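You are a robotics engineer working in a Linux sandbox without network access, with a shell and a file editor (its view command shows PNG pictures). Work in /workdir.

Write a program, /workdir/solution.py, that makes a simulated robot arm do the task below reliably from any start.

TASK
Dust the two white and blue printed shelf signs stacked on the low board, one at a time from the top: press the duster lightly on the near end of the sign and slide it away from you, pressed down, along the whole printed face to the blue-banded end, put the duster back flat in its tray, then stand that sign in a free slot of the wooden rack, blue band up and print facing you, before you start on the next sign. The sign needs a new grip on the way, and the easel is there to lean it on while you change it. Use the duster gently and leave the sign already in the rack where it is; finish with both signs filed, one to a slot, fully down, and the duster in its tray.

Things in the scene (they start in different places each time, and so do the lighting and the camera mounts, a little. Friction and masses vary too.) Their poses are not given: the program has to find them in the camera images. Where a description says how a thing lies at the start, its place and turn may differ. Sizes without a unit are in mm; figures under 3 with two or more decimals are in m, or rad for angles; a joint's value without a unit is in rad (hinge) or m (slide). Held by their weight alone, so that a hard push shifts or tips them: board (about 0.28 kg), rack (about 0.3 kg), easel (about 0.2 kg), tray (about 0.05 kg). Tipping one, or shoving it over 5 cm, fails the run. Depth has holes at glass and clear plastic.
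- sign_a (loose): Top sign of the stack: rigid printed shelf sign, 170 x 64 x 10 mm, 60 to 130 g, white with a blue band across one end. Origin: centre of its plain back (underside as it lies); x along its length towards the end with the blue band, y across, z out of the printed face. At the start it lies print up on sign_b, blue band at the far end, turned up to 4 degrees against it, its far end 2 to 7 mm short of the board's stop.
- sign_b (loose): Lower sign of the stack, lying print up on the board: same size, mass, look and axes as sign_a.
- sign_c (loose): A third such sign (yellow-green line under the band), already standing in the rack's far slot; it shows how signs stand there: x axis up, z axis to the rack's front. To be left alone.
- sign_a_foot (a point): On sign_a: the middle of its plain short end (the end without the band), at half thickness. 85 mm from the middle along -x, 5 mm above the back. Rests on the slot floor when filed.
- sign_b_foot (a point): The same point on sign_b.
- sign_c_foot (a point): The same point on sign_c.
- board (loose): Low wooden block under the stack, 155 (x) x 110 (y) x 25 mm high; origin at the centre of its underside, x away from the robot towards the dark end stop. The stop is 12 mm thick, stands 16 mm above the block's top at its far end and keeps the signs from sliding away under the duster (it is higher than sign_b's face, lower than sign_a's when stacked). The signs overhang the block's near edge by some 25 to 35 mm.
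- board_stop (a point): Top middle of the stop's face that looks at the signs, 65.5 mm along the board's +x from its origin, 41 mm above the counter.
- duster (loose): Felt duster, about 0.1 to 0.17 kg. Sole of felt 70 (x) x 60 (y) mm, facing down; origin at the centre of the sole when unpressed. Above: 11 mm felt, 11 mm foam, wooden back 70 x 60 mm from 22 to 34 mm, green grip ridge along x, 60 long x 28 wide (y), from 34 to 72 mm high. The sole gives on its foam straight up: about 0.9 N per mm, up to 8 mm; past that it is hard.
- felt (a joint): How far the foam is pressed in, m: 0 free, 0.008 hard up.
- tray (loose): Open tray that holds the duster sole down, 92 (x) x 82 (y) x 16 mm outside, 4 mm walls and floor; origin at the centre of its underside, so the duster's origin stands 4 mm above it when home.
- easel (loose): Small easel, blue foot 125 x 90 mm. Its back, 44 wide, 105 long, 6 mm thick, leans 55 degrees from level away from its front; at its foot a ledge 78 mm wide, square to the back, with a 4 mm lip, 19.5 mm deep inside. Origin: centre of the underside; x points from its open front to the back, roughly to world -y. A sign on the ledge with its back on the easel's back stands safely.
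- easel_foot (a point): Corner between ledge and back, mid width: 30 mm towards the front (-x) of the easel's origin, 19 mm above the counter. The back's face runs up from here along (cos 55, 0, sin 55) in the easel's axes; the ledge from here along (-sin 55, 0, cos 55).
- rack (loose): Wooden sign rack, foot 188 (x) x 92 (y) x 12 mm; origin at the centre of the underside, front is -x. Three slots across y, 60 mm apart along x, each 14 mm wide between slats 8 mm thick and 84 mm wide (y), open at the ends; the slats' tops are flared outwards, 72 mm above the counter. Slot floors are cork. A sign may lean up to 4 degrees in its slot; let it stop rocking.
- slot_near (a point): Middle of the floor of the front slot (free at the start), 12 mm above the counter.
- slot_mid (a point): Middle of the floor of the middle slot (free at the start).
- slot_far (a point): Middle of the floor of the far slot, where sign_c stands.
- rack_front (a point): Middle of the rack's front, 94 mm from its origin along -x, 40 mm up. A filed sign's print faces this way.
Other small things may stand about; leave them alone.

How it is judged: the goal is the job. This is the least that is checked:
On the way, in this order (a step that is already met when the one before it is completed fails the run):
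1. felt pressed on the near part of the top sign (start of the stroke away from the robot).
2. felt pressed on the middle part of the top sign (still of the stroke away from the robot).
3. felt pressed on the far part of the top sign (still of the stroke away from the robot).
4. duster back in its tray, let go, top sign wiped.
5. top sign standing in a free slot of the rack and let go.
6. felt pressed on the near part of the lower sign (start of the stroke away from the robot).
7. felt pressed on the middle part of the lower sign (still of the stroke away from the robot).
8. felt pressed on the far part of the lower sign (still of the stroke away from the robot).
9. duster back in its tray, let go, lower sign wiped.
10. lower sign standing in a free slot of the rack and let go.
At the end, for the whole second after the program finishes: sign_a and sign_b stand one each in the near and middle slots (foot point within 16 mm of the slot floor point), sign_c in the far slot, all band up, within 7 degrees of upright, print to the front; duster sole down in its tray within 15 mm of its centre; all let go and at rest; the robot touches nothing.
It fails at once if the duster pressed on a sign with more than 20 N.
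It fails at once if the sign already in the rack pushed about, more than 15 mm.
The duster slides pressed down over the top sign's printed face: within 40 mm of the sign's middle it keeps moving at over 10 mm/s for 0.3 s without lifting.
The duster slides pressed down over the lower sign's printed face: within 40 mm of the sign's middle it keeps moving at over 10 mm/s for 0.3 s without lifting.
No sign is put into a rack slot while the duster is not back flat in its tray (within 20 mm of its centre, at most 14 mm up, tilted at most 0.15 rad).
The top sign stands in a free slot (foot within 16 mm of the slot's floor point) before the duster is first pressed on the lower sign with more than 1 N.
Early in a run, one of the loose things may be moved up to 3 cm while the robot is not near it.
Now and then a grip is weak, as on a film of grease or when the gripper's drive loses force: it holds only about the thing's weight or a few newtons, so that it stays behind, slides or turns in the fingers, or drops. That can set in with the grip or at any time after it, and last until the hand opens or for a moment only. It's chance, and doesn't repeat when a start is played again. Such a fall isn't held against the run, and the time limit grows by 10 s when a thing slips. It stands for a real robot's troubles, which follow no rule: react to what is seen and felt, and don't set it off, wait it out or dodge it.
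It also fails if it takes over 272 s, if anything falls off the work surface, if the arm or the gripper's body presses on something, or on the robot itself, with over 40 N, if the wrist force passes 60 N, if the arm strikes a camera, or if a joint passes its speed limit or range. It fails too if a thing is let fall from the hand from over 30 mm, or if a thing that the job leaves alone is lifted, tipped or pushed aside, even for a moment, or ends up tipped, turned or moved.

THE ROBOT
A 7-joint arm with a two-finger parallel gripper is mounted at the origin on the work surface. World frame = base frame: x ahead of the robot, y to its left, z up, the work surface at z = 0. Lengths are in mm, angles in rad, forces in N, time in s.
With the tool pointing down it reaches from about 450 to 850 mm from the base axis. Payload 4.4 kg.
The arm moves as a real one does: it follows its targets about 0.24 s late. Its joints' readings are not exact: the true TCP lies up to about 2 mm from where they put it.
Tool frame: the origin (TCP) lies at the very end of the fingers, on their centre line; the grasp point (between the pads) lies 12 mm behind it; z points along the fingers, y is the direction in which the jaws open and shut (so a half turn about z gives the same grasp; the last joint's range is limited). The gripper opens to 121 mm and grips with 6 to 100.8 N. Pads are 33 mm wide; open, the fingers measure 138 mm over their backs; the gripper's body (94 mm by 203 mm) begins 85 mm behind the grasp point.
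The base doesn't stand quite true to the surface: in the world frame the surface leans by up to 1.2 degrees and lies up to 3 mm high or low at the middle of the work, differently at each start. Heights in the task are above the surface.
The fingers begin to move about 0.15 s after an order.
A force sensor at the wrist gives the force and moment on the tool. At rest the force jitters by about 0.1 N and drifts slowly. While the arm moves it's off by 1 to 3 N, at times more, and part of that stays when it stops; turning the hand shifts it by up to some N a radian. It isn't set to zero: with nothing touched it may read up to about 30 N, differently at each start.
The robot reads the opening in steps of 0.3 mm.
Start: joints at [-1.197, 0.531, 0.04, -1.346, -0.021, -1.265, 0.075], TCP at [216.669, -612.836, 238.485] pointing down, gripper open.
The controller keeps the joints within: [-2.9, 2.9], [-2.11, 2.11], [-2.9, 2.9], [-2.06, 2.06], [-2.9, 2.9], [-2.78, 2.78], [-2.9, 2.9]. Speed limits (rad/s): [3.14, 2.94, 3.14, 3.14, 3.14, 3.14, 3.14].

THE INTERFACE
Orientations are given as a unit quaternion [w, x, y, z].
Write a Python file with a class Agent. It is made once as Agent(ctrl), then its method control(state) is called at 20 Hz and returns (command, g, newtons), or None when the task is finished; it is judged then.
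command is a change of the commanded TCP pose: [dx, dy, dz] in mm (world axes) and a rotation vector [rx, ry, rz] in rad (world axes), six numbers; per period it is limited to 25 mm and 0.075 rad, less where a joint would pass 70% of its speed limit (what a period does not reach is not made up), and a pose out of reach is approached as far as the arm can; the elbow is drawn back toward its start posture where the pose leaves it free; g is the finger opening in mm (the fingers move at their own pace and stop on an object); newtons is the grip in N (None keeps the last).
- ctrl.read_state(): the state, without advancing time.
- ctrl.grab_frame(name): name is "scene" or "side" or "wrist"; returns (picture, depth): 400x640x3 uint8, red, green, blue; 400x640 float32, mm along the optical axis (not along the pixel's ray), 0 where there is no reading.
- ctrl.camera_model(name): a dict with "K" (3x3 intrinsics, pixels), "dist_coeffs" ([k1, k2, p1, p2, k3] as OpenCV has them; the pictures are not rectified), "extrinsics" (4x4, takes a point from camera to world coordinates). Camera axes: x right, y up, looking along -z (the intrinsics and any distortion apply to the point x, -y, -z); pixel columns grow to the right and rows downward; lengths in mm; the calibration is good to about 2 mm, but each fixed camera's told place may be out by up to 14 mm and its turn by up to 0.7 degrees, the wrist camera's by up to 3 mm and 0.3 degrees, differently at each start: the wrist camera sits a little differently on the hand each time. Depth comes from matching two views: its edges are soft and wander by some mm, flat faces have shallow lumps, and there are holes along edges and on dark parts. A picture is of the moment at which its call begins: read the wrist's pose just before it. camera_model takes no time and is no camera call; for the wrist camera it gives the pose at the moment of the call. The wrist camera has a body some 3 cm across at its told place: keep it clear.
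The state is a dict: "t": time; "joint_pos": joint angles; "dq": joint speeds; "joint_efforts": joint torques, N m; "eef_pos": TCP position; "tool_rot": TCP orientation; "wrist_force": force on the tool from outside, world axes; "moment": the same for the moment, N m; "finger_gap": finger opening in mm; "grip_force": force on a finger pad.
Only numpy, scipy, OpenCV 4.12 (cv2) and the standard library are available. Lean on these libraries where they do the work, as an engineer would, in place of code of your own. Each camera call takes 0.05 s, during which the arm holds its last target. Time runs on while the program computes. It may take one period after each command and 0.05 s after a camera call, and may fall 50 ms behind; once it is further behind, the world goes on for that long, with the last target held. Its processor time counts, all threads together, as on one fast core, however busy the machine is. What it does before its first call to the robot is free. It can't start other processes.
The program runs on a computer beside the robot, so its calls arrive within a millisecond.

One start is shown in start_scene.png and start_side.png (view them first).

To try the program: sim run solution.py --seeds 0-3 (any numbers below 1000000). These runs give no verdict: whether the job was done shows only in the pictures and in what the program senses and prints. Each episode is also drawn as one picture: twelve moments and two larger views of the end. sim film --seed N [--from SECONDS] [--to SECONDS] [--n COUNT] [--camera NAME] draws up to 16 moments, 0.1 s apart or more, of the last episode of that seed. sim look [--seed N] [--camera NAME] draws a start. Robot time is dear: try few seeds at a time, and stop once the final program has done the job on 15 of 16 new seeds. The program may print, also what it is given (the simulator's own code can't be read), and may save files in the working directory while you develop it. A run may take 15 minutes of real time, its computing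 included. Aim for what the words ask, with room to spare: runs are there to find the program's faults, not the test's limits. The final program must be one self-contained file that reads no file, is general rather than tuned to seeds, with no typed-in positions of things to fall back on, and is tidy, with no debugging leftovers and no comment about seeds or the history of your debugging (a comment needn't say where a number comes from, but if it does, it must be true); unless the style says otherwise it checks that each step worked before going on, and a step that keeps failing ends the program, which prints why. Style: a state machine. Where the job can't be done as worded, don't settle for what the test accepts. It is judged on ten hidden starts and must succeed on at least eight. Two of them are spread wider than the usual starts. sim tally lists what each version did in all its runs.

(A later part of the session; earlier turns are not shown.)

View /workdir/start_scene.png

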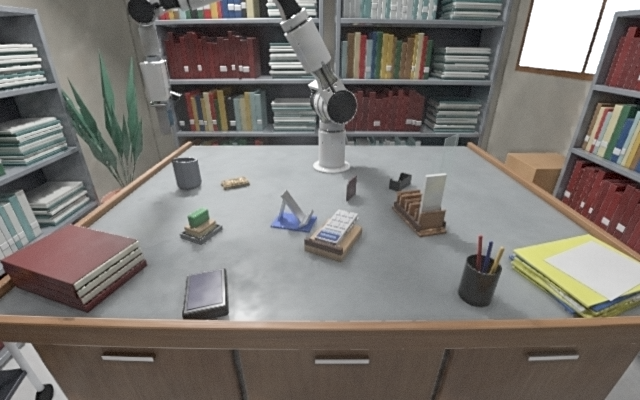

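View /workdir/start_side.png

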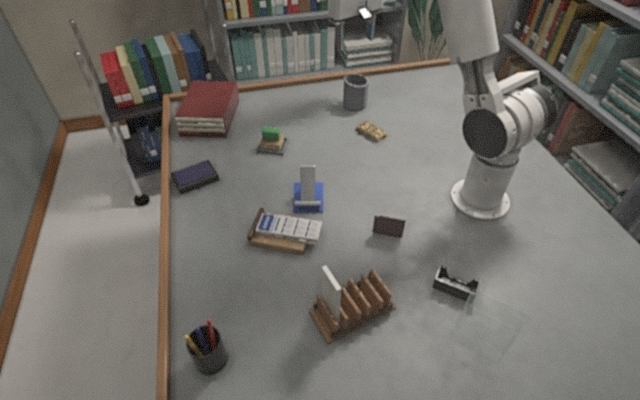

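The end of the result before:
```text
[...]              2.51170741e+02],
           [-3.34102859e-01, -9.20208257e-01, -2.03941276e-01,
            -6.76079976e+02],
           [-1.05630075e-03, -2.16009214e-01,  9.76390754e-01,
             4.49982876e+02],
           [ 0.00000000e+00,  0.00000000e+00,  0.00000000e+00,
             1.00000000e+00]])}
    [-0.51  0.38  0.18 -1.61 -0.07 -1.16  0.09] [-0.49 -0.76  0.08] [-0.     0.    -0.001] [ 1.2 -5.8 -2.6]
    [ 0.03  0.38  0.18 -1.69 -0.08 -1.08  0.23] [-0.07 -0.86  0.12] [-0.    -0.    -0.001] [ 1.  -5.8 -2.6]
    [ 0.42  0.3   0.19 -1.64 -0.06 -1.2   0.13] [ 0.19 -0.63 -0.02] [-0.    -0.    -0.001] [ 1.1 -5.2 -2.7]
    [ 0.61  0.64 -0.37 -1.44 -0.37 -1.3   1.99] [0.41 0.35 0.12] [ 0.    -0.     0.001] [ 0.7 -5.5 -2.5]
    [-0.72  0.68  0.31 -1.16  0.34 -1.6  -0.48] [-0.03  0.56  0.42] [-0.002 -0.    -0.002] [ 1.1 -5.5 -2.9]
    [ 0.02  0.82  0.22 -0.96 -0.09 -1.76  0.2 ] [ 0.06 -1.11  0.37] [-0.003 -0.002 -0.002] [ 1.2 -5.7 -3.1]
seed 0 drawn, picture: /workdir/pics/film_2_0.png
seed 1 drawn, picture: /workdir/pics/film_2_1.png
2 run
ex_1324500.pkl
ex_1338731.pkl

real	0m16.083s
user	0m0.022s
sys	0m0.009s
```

```bash
cd /workdir; cat > dev/show.py <<'E'
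import pickle,sys,cv2,numpy as np
fr,log=pickle.load(open(sys.argv[1],'rb'))
rows=[]
for i in map(int,sys.argv[2:]):
    f=fr[i]; m=f['m']; d=f['d']
    uv=np.stack(np.meshgrid(np.arange(640),np.arange(400)),-1).astype(np.float32).reshape(-1,1,2)
    n=cv2.undistortPoints(uv,m['K'],m['dist_coeffs']).reshape(400,640,2)
    P=np.stack([n[...,0]*d,-n[...,1]*d,-d],-1)@m['extrinsics'][:3,:3].T+m['extrinsics'][:3,3]
    h=cv2.applyColorMap(np.clip((P[...,2]+15)*2.2,0,255).astype(np.uint8),cv2.COLORMAP_TURBO); h[d==0]=0
    rows.append(np.hstack([f['im'][...,::-1],h]))
cv2.imwrite('pics/v.png',np.vstack(rows))
E
python3 dev/show.py data/ex_1324500.pkl 1 3 4 5
```

View /workdir/pics/v.png

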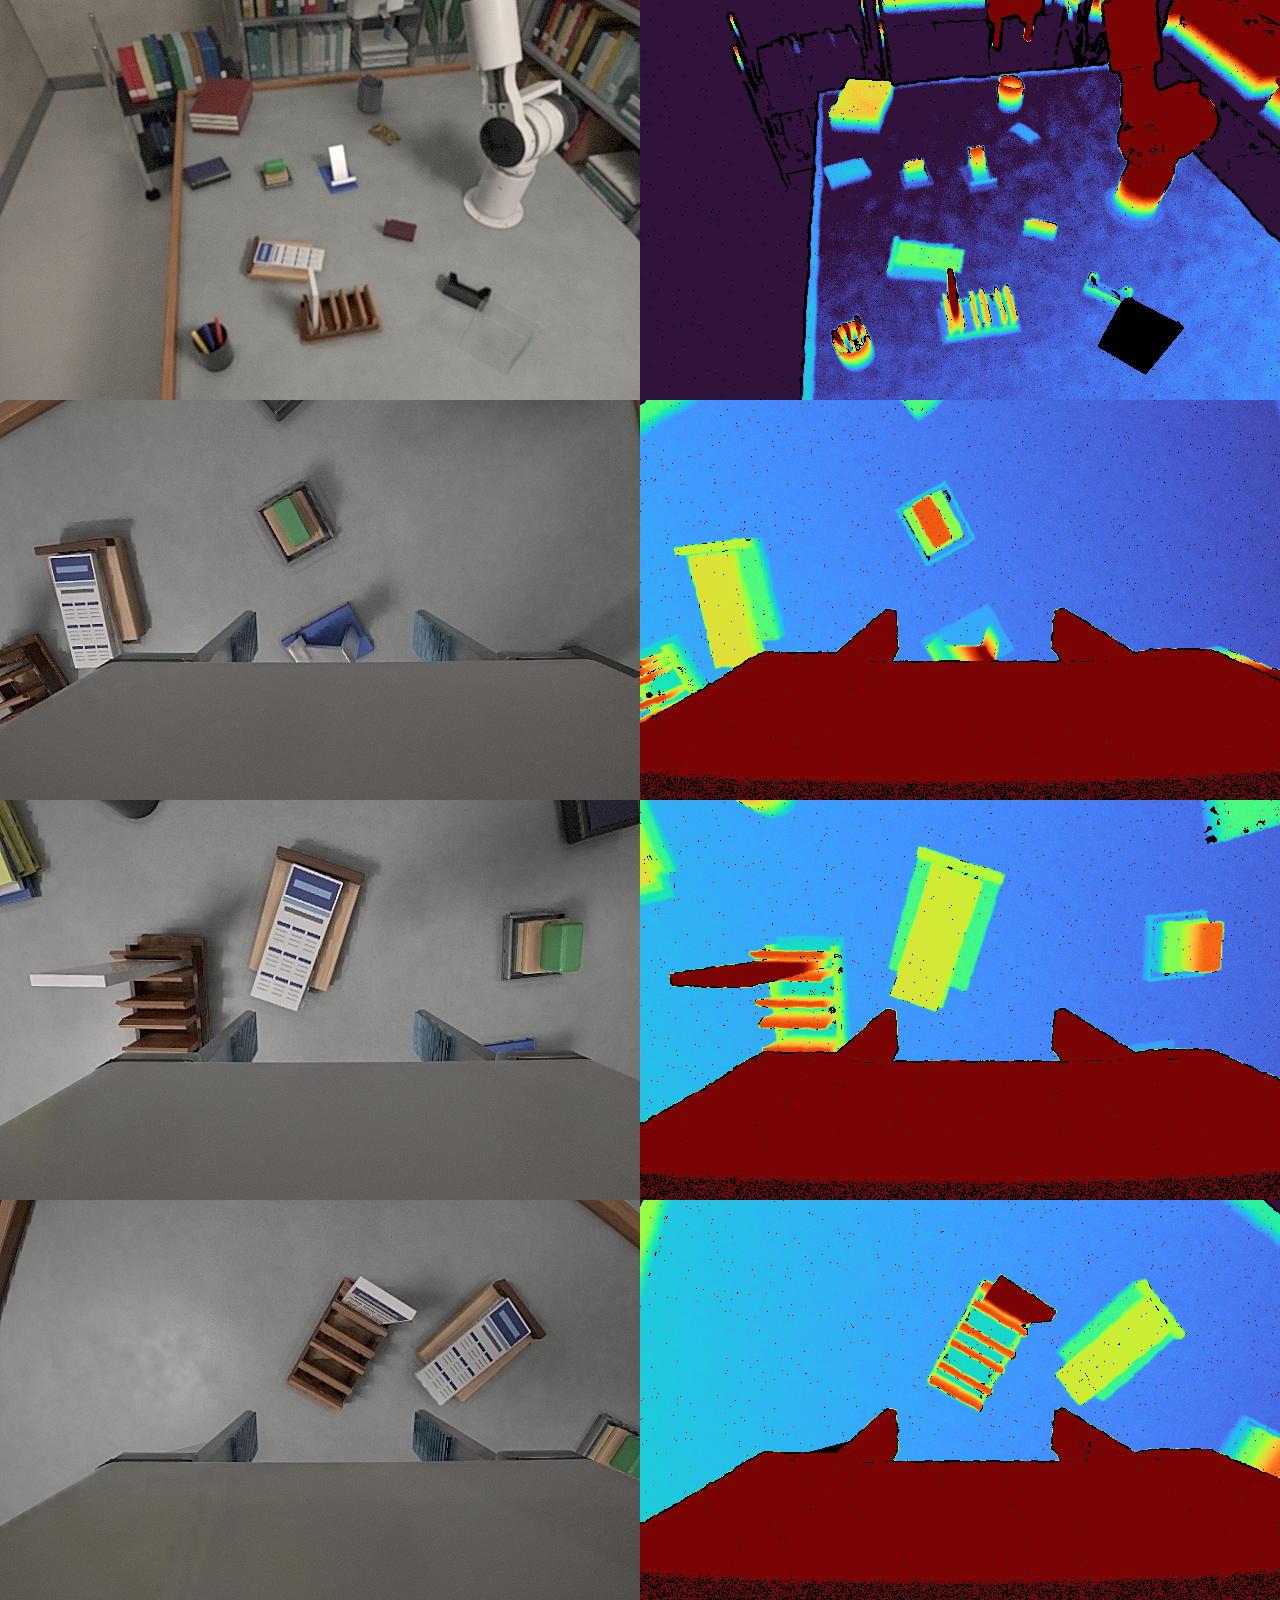

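```bash
cd /workdir; cat > dev/kin.py <<'E'
import pickle,numpy as np
from scipy.spatial.transform import Rotation as Rot
from scipy.optimize import least_squares
np.set_printoptions(precision=3,suppress=True,linewidth=150)
fr,log=pickle.load(open('data/ex_1324500.pkl','rb'))
S=[l[0] for l in log][::3]
Q=np.array([s['joint_pos'] for s in S]);P=np.array([s['eef_pos'] for s in S]);R=Rot.from_quat([np.roll(s['tool_rot'],-1) for s in S])
import itertools
best=[]
for sg in itertools.product([1,-1],repeat=6):
    ax=[np.array(a)*k for a,k in zip([[0,0,1],[0,1,0]]*3+[[0,0,1]],(1,)+sg)]
    r=Rot.identity(len(Q))
    for i in range(7): r=r*Rot.from_rotvec(Q[:,i:i+1]*ax[i])
    e=r.inv()*R; best.append(((e*e.mean().inv()).magnitude().max(),sg,e.mean().as_matrix()))
best.sort(key=lambda b:b[0]); print(best[:2]); sg=best[0][1]
ax=[np.array(a)*k for a,k in zip([[0,0,1],[0,1,0]]*3+[[0,0,1]],(1,)+sg)]
r=Rot.identity(len(Q));A=[]
for i in range(7): r=r*Rot.from_rotvec(Q[:,i:i+1]*ax[i]); A.append(r.as_matrix())
A=np.concatenate(A,2).reshape(-1,21); x,*_=np.linalg.lstsq(A,P.ravel(),rcond=1e-6); print(x.reshape(7,3),np.abs(A@x-P.ravel()).max())
f=fr[3]; T=np.eye(4);T[:3,:3]=Rot.from_quat(np.roll(f['st']['tool_rot'],-1)).as_matrix();T[:3,3]=f['st']['eef_pos']; print(np.linalg.inv(T)@f['m']['extrinsics'])
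for l in log[25:56]: print(l[0]['t'],l[0]['eef_pos']-l[1],l[0]['wrist_force'],l[0]['moment'])
import cv2
for fn in ('data/ex_1324500.pkl','data/ex_1338731.pkl'):
  fr,log=pickle.load(open(fn,'rb'))
  for f in fr:
    m=f['m']; d=f['d']
    uv=np.stack(np.meshgrid(np.arange(640),np.arange(400)),-1).astype(np.float32).reshape(-1,1,2)
    n=cv2.undistortPoints(uv,m['K'],m['dist_coeffs']).reshape(400,640,2)
    P=np.stack([n[...,0]*d,-n[...,1]*d,-d],-1)@m['extrinsics'][:3,:3].T+m['extrinsics'][:3,3]
    p=P[(d>0)&(abs(P[...,2])<30)&(abs(P[...,1])<500)&(P[...,0]<850)&(P[...,0]>200)]
    A=np.c_[p[:,0]-600,p[:,1],np.ones(len(p))];k=np.ones(len(p),bool)
    for t in (10,6,4,3,3): c=np.linalg.lstsq(A[k],p[k,2])[0]; r=p[:,2]-A@c;k=abs(r)<t
    print(f['name'],c*[1000,1000,1],r[k].std())
    if f['name']=='wrist':
        Rm=Rot.from_quat(np.roll(f['st']['tool_rot'],-1)).as_matrix(); q=(P[d>0]-f['st']['eef_pos'])@Rm
        for sg in (1,-1):
            z=q[(q[:,2]>-25)&(q[:,2]<10)&(abs(q[:,0])<30)&(abs(q[:,1]*sg-60)<20)]
            if f is fr[3] or f is fr[4]: print('   ',len(z),np.percentile(z,[2,50,98],axis=0).T.ravel())
E
python3 dev/kin.py;python3 dev/show.py data/ex_1338731.pkl 3 6 7 8
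```

View /workdir/pics/v.png

```text
[(np.float64(5.551336694502621e-16), (1, 1, -1, 1, -1, 1), array([[-1., -0.,  0.],
       [ 0., -1., -0.],
       [ 0.,  0.,  1.]])), (np.float64(0.6783603481061569), (1, 1, -1, -1, -1, 1), array([[-0.982, -0.076, -0.172],
       [ 0.07 , -0.997,  0.045],
       [-0.175,  0.032,  0.984]]))]
[[  0.     41.34  286.99 ]
 [  0.     41.34  260.485]
 [  0.    -35.16  260.485]
 [ -0.    -35.16  200.04 ]
 [  0.    -25.22  200.04 ]
 [  0.    -25.22  187.905]
 [ -0.      0.    187.905]] 1.3073986337985843e-12
[[   0.001    0.976    0.216   71.141]
 [   1.      -0.001    0.001  -11.426]
 [   0.001    0.216   -0.976 -211.529]
 [   0.       0.       0.       1.   ]]
1.4 [-49.693 -62.474   2.382] [  2.938   8.608 -11.582] [ 0.187 -0.01   0.05 ]
1.45 [-49.069 -61.724   2.385] [  2.809   4.545 -10.884] [ 0.179 -0.014  0.034]
1.5 [-48.2   -60.622   2.352] [  3.698   7.975 -10.824] [ 0.194 -0.019  0.051]
1.55 [-47.08  -59.199   2.323] [  2.641   7.798 -10.173] [ 0.175 -0.016  0.041]
1.6 [-45.711 -57.441   2.281] [ 3.095  7.963 -9.9  ] [ 0.176 -0.036  0.042]
1.65 [-44.089 -55.344   2.219] [ 3.297  7.617 -8.848] [ 0.184 -0.036  0.033]
1.7 [-42.209 -52.911   2.155] [  3.1     6.896 -10.948] [ 0.19  -0.037  0.041]
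1.75 [-40.078 -50.139   2.096] [  2.913   7.839 -11.506] [ 0.187 -0.04   0.029]
1.8 [-37.758 -46.992   2.224] [  1.925   7.665 -11.06 ] [ 0.182 -0.049  0.036]
1.85 [-35.389 -43.389   2.077] [  3.965   6.359 -11.511] [ 0.203 -0.053  0.026]
1.9 [-32.485 -39.564   1.921] [  3.687   6.532 -10.757] [ 0.208 -0.047  0.026]
1.95 [-29.111 -35.545   1.807] [  5.104   6.594 -11.572] [ 0.192 -0.068  0.037]
2.0 [-25.6   -31.127   1.676] [  3.442   6.59  -10.345] [ 0.198 -0.069  0.026]
2.05 [-21.889 -26.351   1.529] [  4.877   7.308 -10.475] [ 0.224 -0.091  0.028]
2.1 [-17.928 -21.324   1.366] [ 2.939  7.207 -9.756] [ 0.217 -0.066  0.02 ]
2.15 [-13.728 -16.201   1.159] [  2.573   7.818 -11.272] [ 0.225 -0.078  0.028]
2.2 [ -9.842 -11.568   0.881] [  2.058   6.383 -10.605] [ 0.201 -0.074  0.026]
2.25 [-6.687 -7.769  0.579] [  3.654   6.838 -10.041] [ 0.197 -0.084  0.029]
2.3 [-4.315 -4.927  0.344] [  3.232   7.874 -10.314] [ 0.233 -0.083  0.017]
2.35 [-2.885 -3.351  0.198] [  3.222   6.907 -11.136] [ 0.194 -0.081  0.009]
2.4 [-2.101 -2.595  0.144] [  2.863   6.521 -11.182] [ 0.147 -0.047  0.023]
2.45 [-1.647 -2.114  0.11 ] [  2.664   6.722 -11.008] [ 0.149 -0.038  0.02 ]
2.5 [-1.35  -1.794  0.101] [  2.542   6.281 -10.9  ] [ 0.146 -0.041  0.005]
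2.55 [-1.111 -1.546  0.103] [  2.644   6.254 -10.914] [ 0.157 -0.031  0.016]
2.6 [-0.925 -1.335  0.102] [  2.623   6.145 -10.791] [ 0.147 -0.045  0.018]
2.65 [-0.768 -1.132  0.087] [  2.929   6.284 -10.865] [ 0.149 -0.036  0.025]
2.7 [-0.625 -0.942  0.09 ] [  2.719   6.506 -11.019] [ 0.154 -0.03   0.01 ]
2.75 [-0.524 -0.79   0.078] [  2.689   6.461 -11.076] [ 0.154 -0.036  0.017]
2.85 [-0.466 -1.382  0.139] [  2.648   6.106 -10.793] [ 0.14  -0.034  0.026]
2.9 [-0.743 -3.77   0.362] [  2.865   5.995 -10.763] [ 0.126 -0.044  0.018]
2.95 [-1.269 -7.519  0.729] [  2.906   6.03  -10.715] [ 0.116 -0.039  0.016]
scene [-10.784  19.633  17.91 ] 1.2528102853505232
side [-10.582  18.693 -11.16 ] 1.5046438634781392
wrist [ 3.558 15.499 10.121] 0.8745345433386005
wrist [-1.124 16.88   7.212] 0.8791319806993734
    504 [-16.285   3.299  15.704  61.161  61.933  70.835 -24.723 -14.341   5.978]
    346 [-18.286   4.999  15.511 -73.152 -59.686 -59.123 -24.484 -15.808   4.232]
wrist [-3.218 15.935  5.389] 0.8440911708910147
    522 [-17.34    3.278  15.461  61.126  61.89   70.765 -24.629 -14.655   7.725]
    340 [-18.584   5.264  15.918 -68.154 -59.829 -59.188 -24.572 -15.849   4.106]
wrist [-5.468 14.572  4.309] 0.902886301386105
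wrist [ 0.449 10.694  5.207] 0.9219060668911943
wrist [-0.706 17.668  6.728] 0.9626060918864308
wrist [-2.936 16.408  6.616] 0.8565453510538567
scene [-17.974   3.742  -8.219] 1.2376463537758284
side [-21.601  -1.783  -5.062] 1.5108993087801161
wrist [-15.914   2.071   1.513] 0.8656875771467772
wrist [-18.793   1.981  -0.496] 0.8792646326787672
    543 [-16.639   3.788  16.109  58.477  59.242  70.846 -24.628 -15.156   7.33 ]
    395 [-15.525   5.912  15.832 -72.665 -62.543 -61.717 -24.563 -15.6     3.151]
wrist [-19.813   0.681  -1.307] 0.8529381531882794
    538 [-16.386   3.953  15.939  58.687  59.398  70.405 -24.49  -14.807   3.825]
    417 [-16.351   5.579  15.854 -72.343 -62.531 -61.492 -24.688 -15.789   4.818]
wrist [-20.522  -0.521  -1.885] 0.9084207402093399
wrist [-18.171  -1.483  -1.545] 0.9303004826348601
wrist [-17.462   2.319   0.835] 0.9670803793969509
wrist [-19.806   1.433  -0.029] 0.8654259069417443
```

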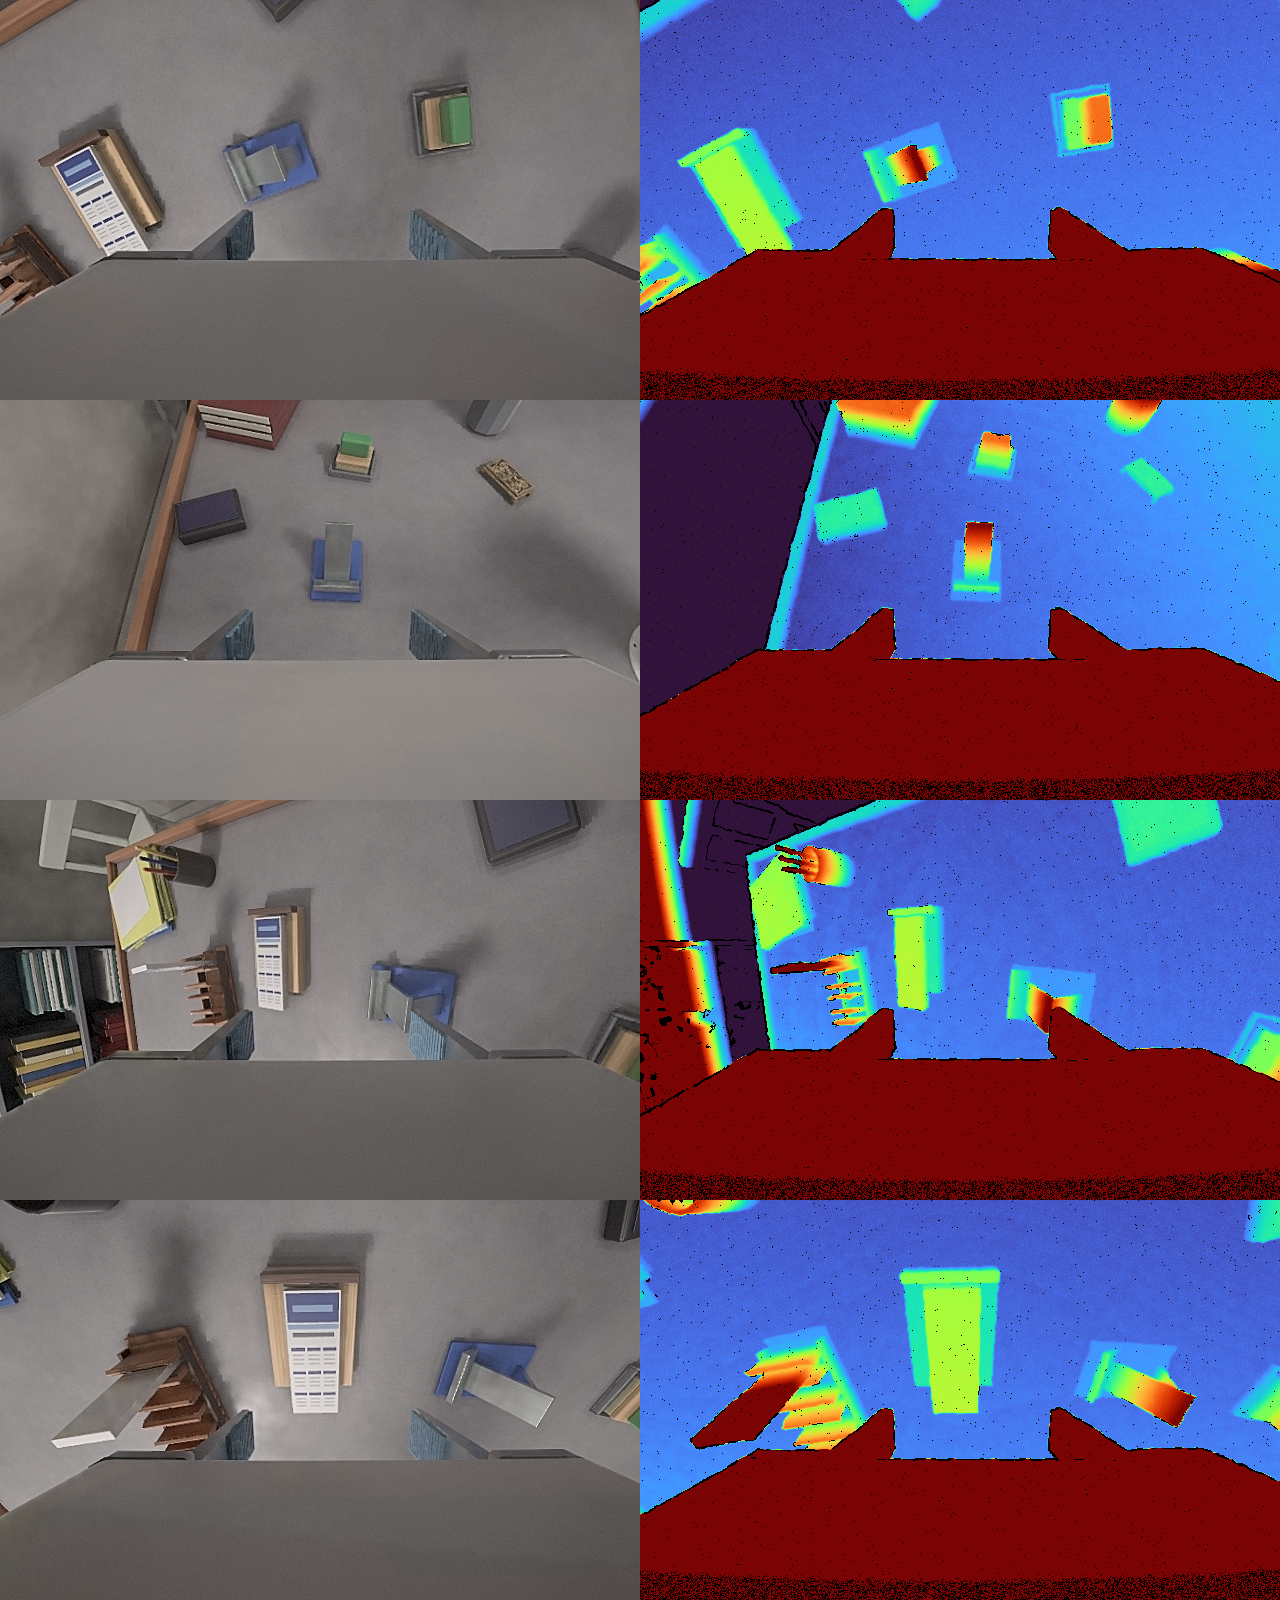

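```bash
cd /workdir; for s in $(seq 2 21); do sim look --seed $s --camera side; done | awk '{print $2}' > /tmp/l; python3 - <<'E'
import cv2,numpy as np
I=[cv2.putText(cv2.imread(l.strip())[70:390,150:530].copy(),str(i+2),(5,25),0,.8,(0,255,255),2) for i,l in enumerate(open('/tmp/l'))]
cv2.imwrite('pics/m.png',np.vstack([np.hstack(I[i:i+5]) for i in range(0,20,5)]))
E
cat > dev/prof.py <<'E'
import pickle,cv2,numpy as np
def cloud(f):
    m=f['m']; d=f['d']
    uv=np.stack(np.meshgrid(np.arange(640),np.arange(400)),-1).astype(np.float32).reshape(-1,1,2)
    n=cv2.undistortPoints(uv,m['K'],m['dist_coeffs']).reshape(400,640,2)
    P=np.stack([n[...,0]*d,-n[...,1]*d,-d],-1)@m['extrinsics'][:3,:3].T+m['extrinsics'][:3,3]
    p=P[(d>0)&(abs(P[...,2])<30)&(abs(P[...,1])<500)&(P[...,0]<850)&(P[...,0]>200)]
    A=np.c_[p[:,0],p[:,1],np.ones(len(p))];k=np.ones(len(p),bool)
    for t in (10,6,4,3,3): c=np.linalg.lstsq(A[k],p[k,2])[0]; r=p[:,2]-A@c;k=abs(r)<t
    P[...,2]-=P[...,0]*c[0]+P[...,1]*c[1]+c[2]; P[...,0]+=c[0]*P[...,2];P[...,1]+=c[1]*P[...,2]
    return P
rows=[]
for fn,i,(x0,x1,y0,y1) in [('1338731',3,(215,325,115,205)),('1338731',6,(300,370,110,210)),('1324500',5,(280,400,70,215)),('1324500',3,(250,340,75,170))]:
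    f=pickle.load(open(f'data/ex_{fn}.pkl','rb'))[0][i]; P=cloud(f)[y0:y1,x0:x1]; C=f['im'][y0:y1,x0:x1]; k=(P[...,2]>3.5)&(P[...,2]<200)
    n,l,st,_=cv2.connectedComponentsWithStats(k.astype(np.uint8)); k=l==1+st[1:,4].argmax(); p=P[k];c=C[k]
    (cx,cy),(w,h),a=cv2.minAreaRect(p[p[:,2]<80,:2].astype(np.float32)); a=np.radians(a+(90 if w<h else 0)); print(cx,cy,w,h,np.degrees(a))
    q=(p[:,:2]-[cx,cy])@np.array([[np.cos(a),-np.sin(a)],[np.sin(a),np.cos(a)]])
    im=np.full((460,1600,3),255,np.uint8)
    im[450::-40]=220; im[:,::40]=220; im[:,400]=150; im[:,1200]=150
    for (x,y),z,cc in sorted(zip(q.tolist(),p[:,2],c.tolist()),key=lambda t:t[1]):
        if abs(y)<18: cv2.circle(im,(int(400+4*x),int(450-4*z)),1,cc[::-1],-1)
        cv2.circle(im,(int(1200+4*x),int(250-4*y)),3,cc[::-1],-1)
    rows.append(im)
cv2.imwrite('pics/v.png',np.vstack(rows))
E
python3 dev/prof.py
```

View /workdir/pics/m.png

View /workdir/pics/v.png

```text
577.6309204101562 -180.83030700683594 129.24795532226562 92.68991088867188 86.87295532226562
579.0245361328125 -207.5346221923828 173.59231567382812 92.03254699707031 87.92471313476562
543.316650390625 261.4237060546875 109.19099426269531 206.948974609375 178.84436798095703
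616.1204833984375 -241.4755859375 97.6526870727539 87.00127410888672 5.336259365081787
```

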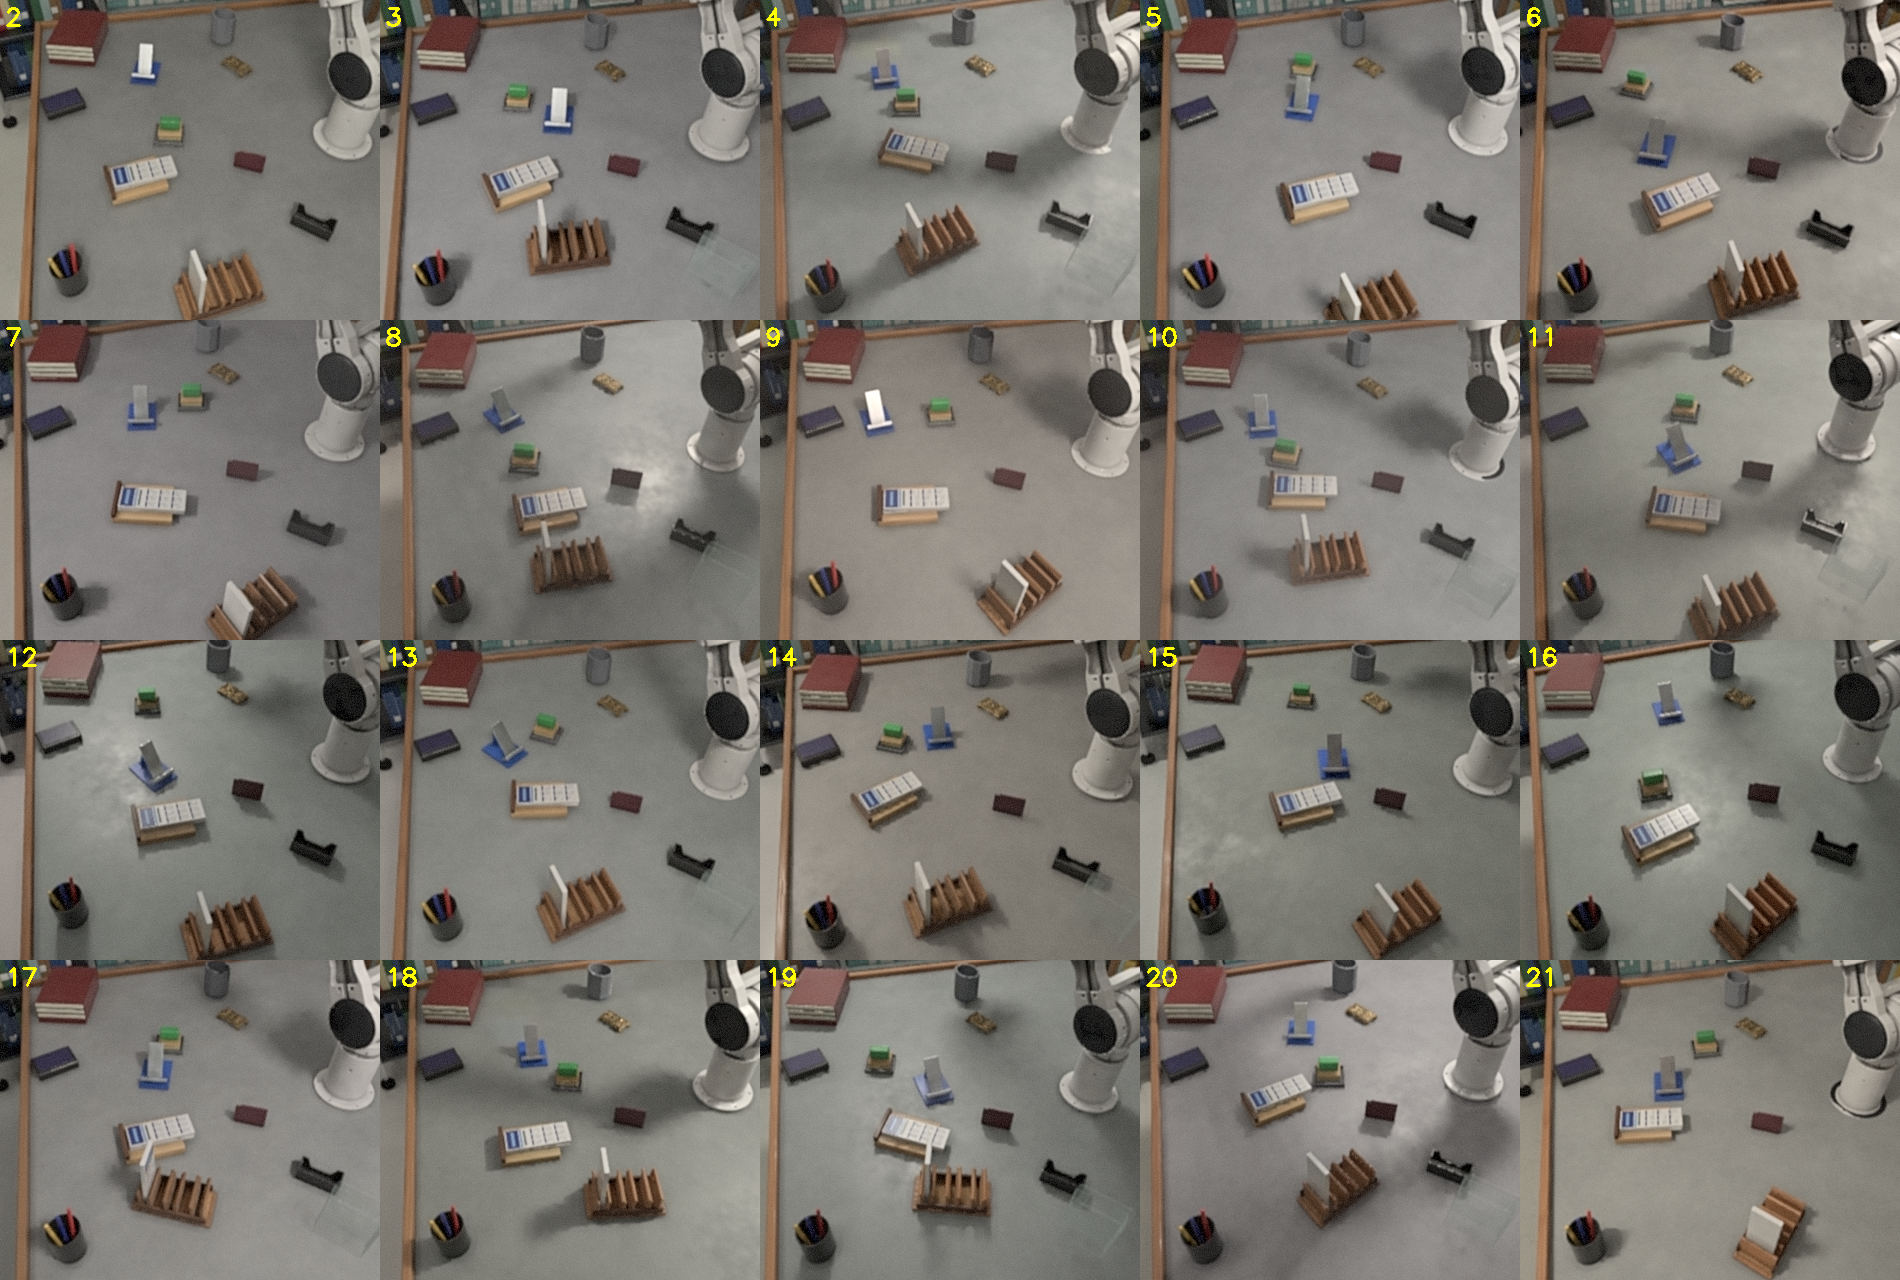

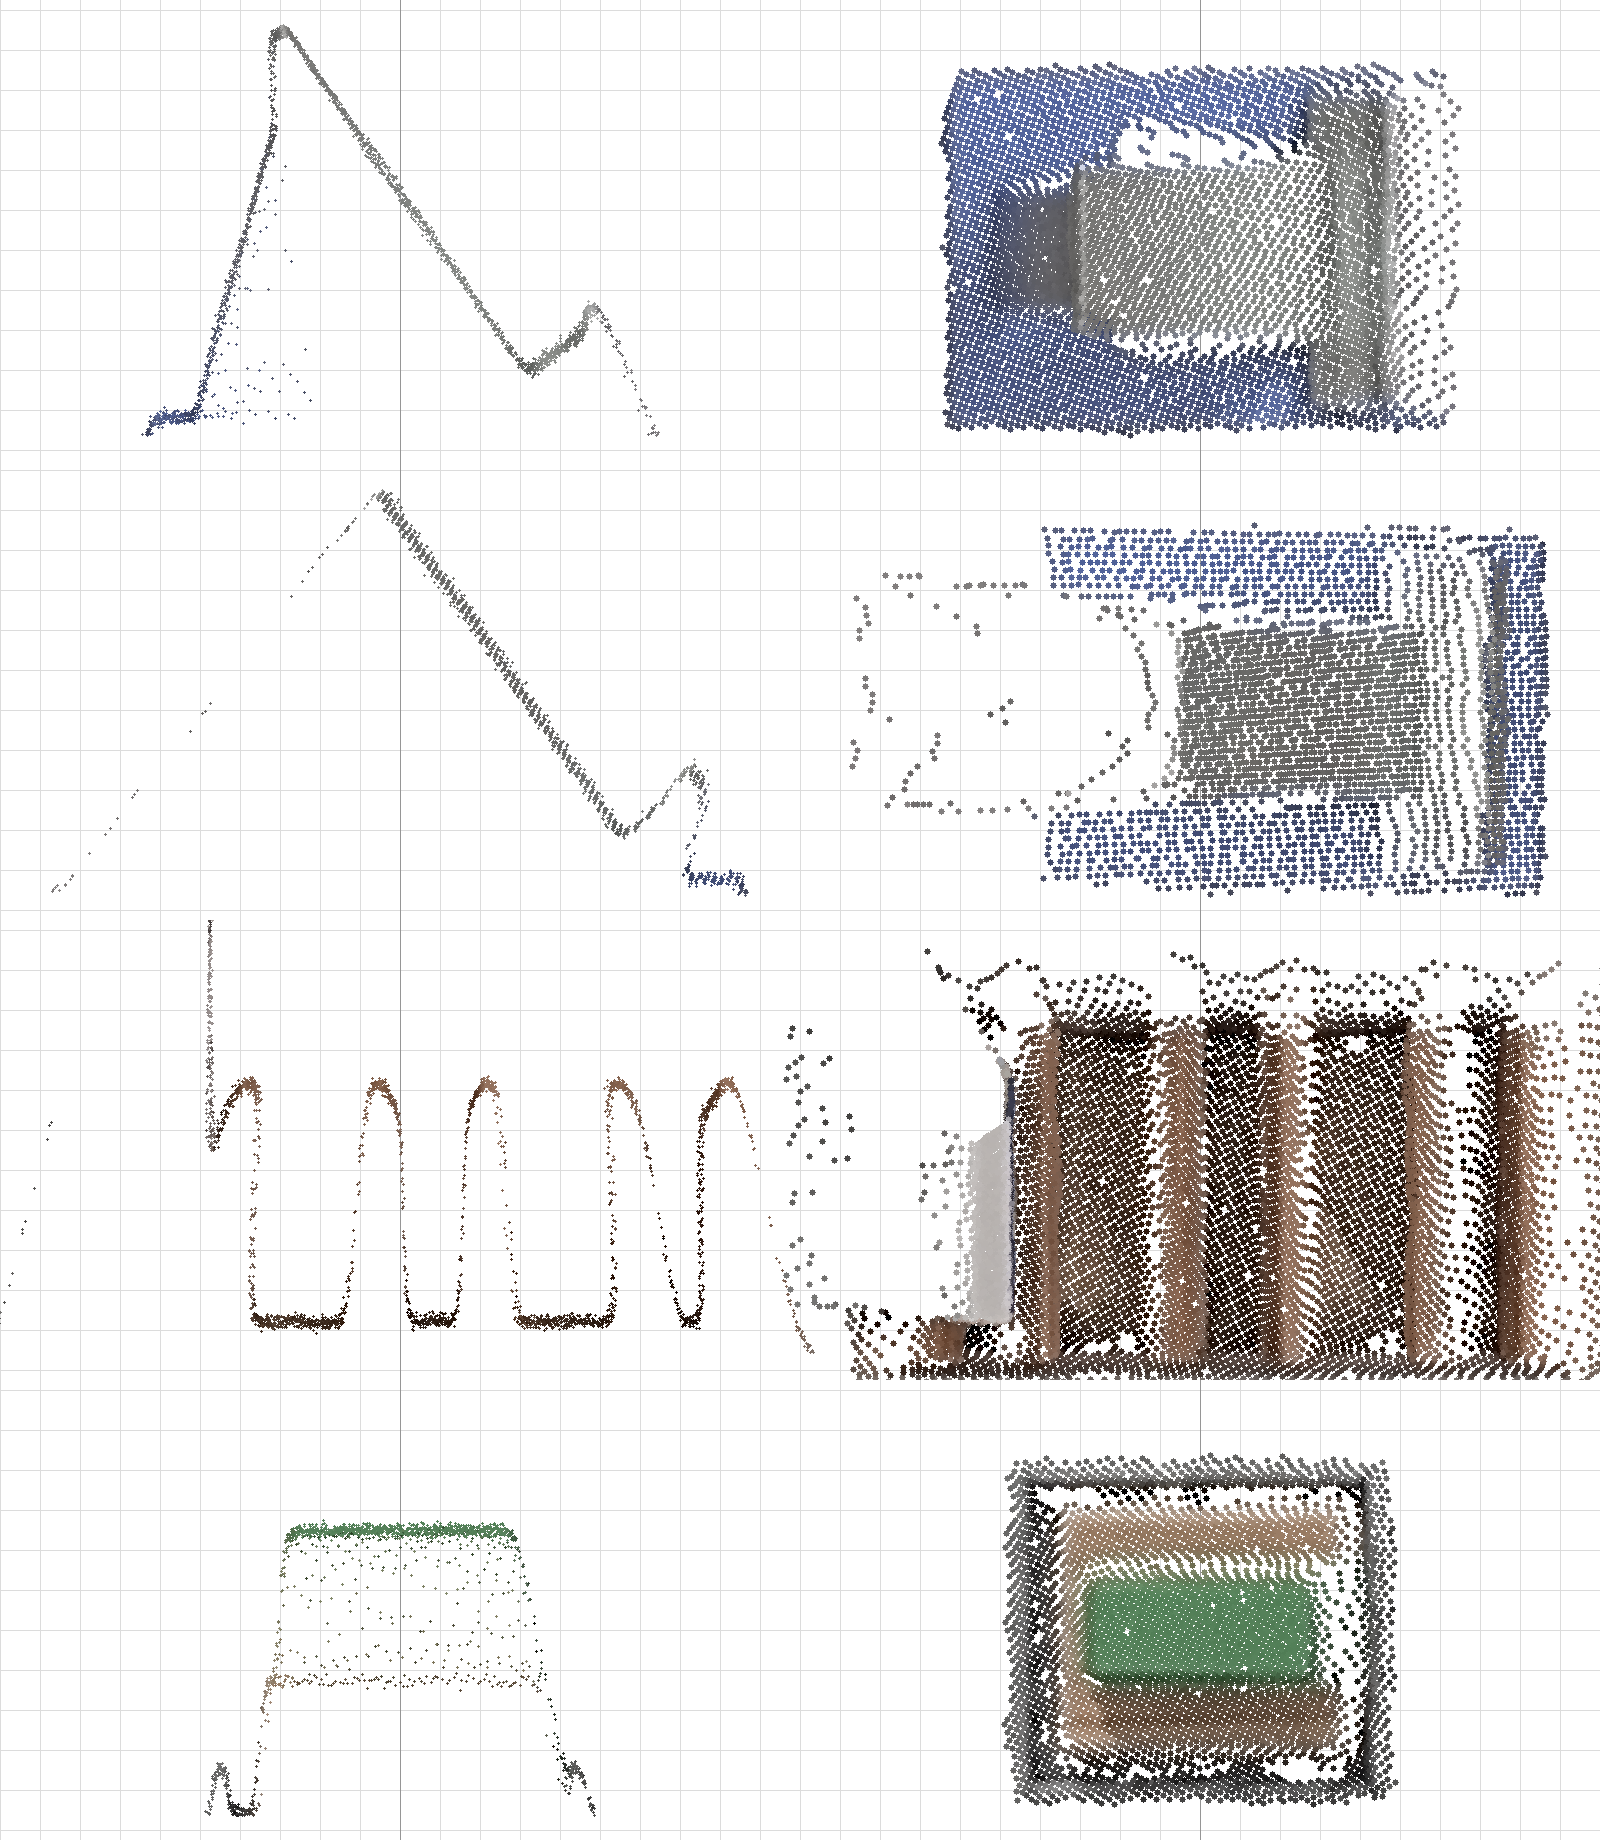

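```bash
cd /workdir; cat > dev/hand.py <<'E'
import pickle,cv2,numpy as np
from scipy.spatial.transform import Rotation as Rot
np.set_printoptions(precision=3,suppress=True,linewidth=150)
AX=np.array([[0,0,1],[0,1,0],[0,0,1],[0,-1,0],[0,0,1],[0,-1,0],[0,0,1.]])
L=np.array([[0,0,286.99],[0,82.68,0],[0,0,520.97],[0,-70.32,0],[0,0,400.08],[0,-50.44,0],[0,0,375.81]])
def fk(q):
    R=np.eye(3);p=np.zeros(3);A=[];O=[]
    for a,l,v in zip(AX,L,q):
        A.append(R@a);O.append(p);R=R@cv2.Rodrigues(a*v)[0];p=p+R@l
    A=np.array(A);return p,R,np.vstack([np.cross(A,p-np.array(O)).T,A.T])
im=np.full((900,1500,3),255,np.uint8); im[::40]=220; im[:,::40]=220
for fn,col in (('data/ex_1324500.pkl',(255,0,0)),('data/ex_1338731.pkl',(0,0,255))):
  fr,log=pickle.load(open(fn,'rb'))
  for f in fr[2:]:
    q=f['st']['joint_pos'];p,R,J=fk(q);n=np.linalg.svd(J)[2][-1];print(p-f['st']['eef_pos'],n,n@(q-log[0][0]['joint_pos']),f['st']['dq'][2])
    m=f['m']; d=f['d']
    uv=np.stack(np.meshgrid(np.arange(640),np.arange(400)),-1).astype(np.float32).reshape(-1,1,2)
    n=cv2.undistortPoints(uv,m['K'],m['dist_coeffs']).reshape(400,640,2)
    P=np.stack([n[...,0]*d,-n[...,1]*d,-d],-1)@m['extrinsics'][:3,:3].T+m['extrinsics'][:3,3]
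    Q=(P-f['st']['eef_pos'])@Rot.from_quat(np.roll(f['st']['tool_rot'],-1)).as_matrix()
    print('   body',np.median(Q[280:340,200:440,0]))
  q=Q[(d>0)&(Q[...,2]<15)]
  for x,y,z in q:
    im[int(800+4*z),int(200+4*x)]=col
    if abs(y)<120: im[int(800+4*z),int(1000+4*y)]=col
cv2.imwrite('pics/v.png',im)
E
python3 dev/hand.py
```

View /workdir/pics/v.png

```text
[0. 0. 0.] [-0.441 -0.128  0.725 -0.165 -0.38   0.022  0.302] -1.2698122708692263e-05 0.00019757510507863944
   body 27.163857602859956
[-0.  0.  0.] [-0.53  -0.099  0.732 -0.155 -0.276  0.004  0.27 ] -0.18406007750237335 -0.07162932561656268
   body 27.155600580346146
[ 0. -0.  0.] [-0.532 -0.098  0.723 -0.154 -0.284  0.004  0.283] -0.4216116586711373 -0.07652109603861597
   body 27.148205386783687
[-0.  0.  0.] [ 0.566  0.101 -0.742  0.149  0.214 -0.005 -0.228] 0.7148049729124025 -0.08106249479324591
   body 27.153340424565055
[0. 0. 0.] [-0.373 -0.224  0.691 -0.14  -0.429 -0.115  0.341] -0.16098364608148188 0.048538222250555936
   body 27.155895158103114
[-0.  0.  0.] [-0.407 -0.067  0.753 -0.17  -0.37   0.132  0.282] -0.37171934535188844 0.009659495922056012
   body 27.165875184175654
[0. 0. 0.] [-0.34  -0.097  0.753 -0.183 -0.423  0.009  0.308] -0.31557170843316124 -0.020794603006194536
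   body 27.1533760223502
[0. 0. 0.] [-0.441 -0.128  0.725 -0.165 -0.38   0.022  0.302] 7.582627398453857e-06 -0.0010093334452685168
   body 27.502976661143535
[0. 0. 0.] [-0.53  -0.099  0.732 -0.155 -0.276  0.004  0.27 ] -0.1840509464775164 -0.0715555615441636
   body 27.518478122814727
[-0.  0.  0.] [-0.532 -0.098  0.723 -0.154 -0.284  0.004  0.283] -0.42160043761286675 -0.07779250315515975
   body 27.527660380042217
[-0. -0.  0.] [ 0.566  0.101 -0.742  0.149  0.214 -0.005 -0.228] 0.7147815243855145 -0.08178167338906281
   body 27.50535562050283
[0. 0. 0.] [-0.373 -0.224  0.691 -0.14  -0.429 -0.115  0.341] -0.1609691767725901 0.04943658233467629
   body 27.51729452463345
[ 0. -0.  0.] [-0.407 -0.067  0.753 -0.17  -0.37   0.132  0.282] -0.37169795968751745 0.010318257096208837
   body 27.505021892515064
[0. 0. 0.] [-0.34  -0.097  0.753 -0.183 -0.423  0.009  0.308] -0.3155353789859832 -0.019428027659297055
   body 27.50968832599878
```

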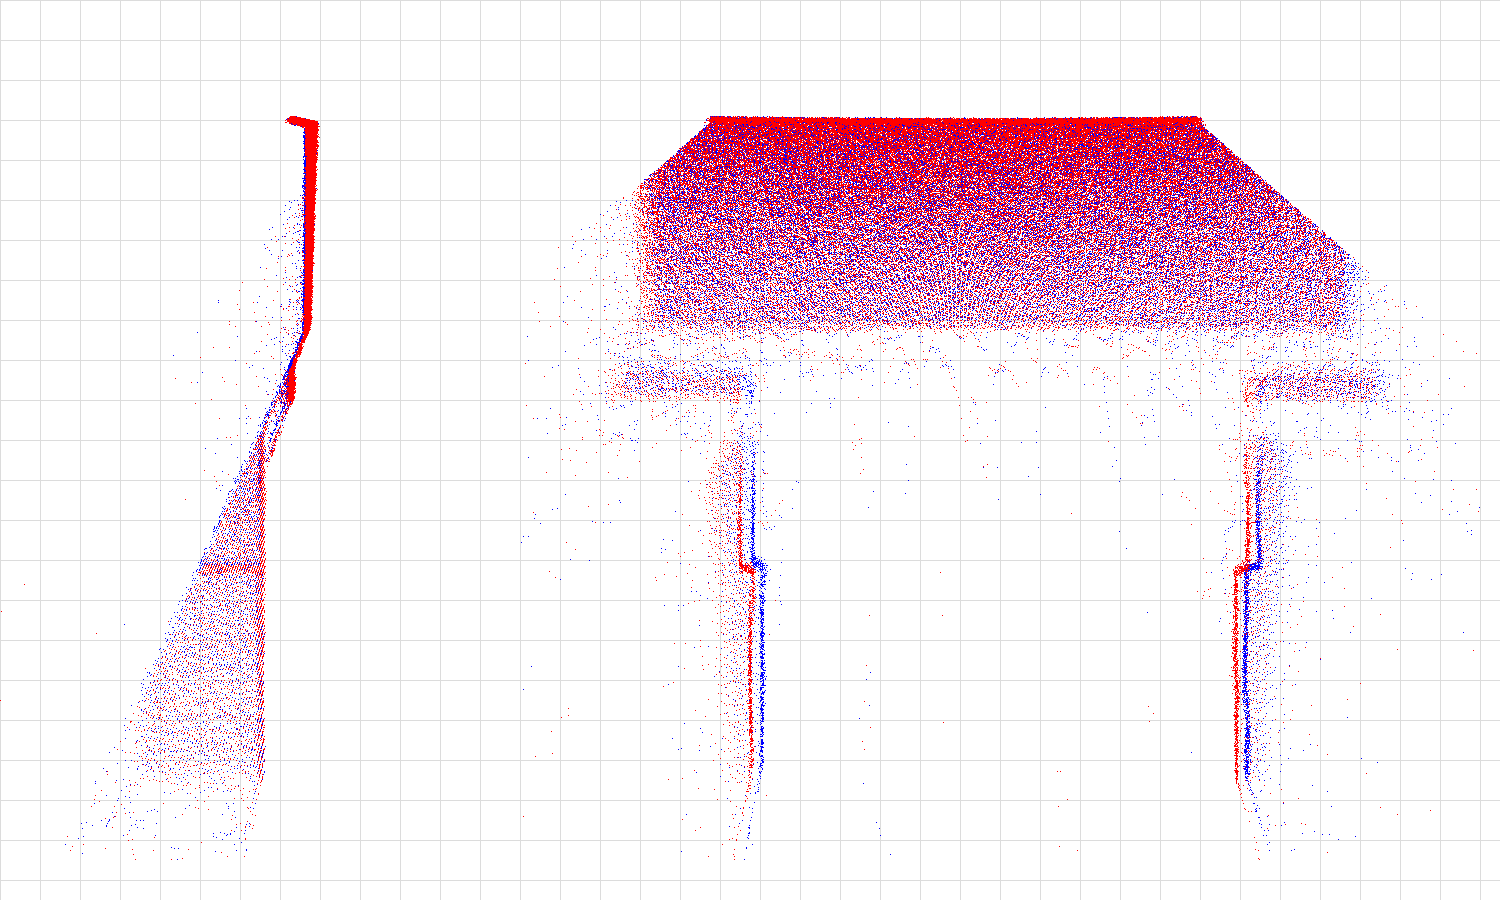

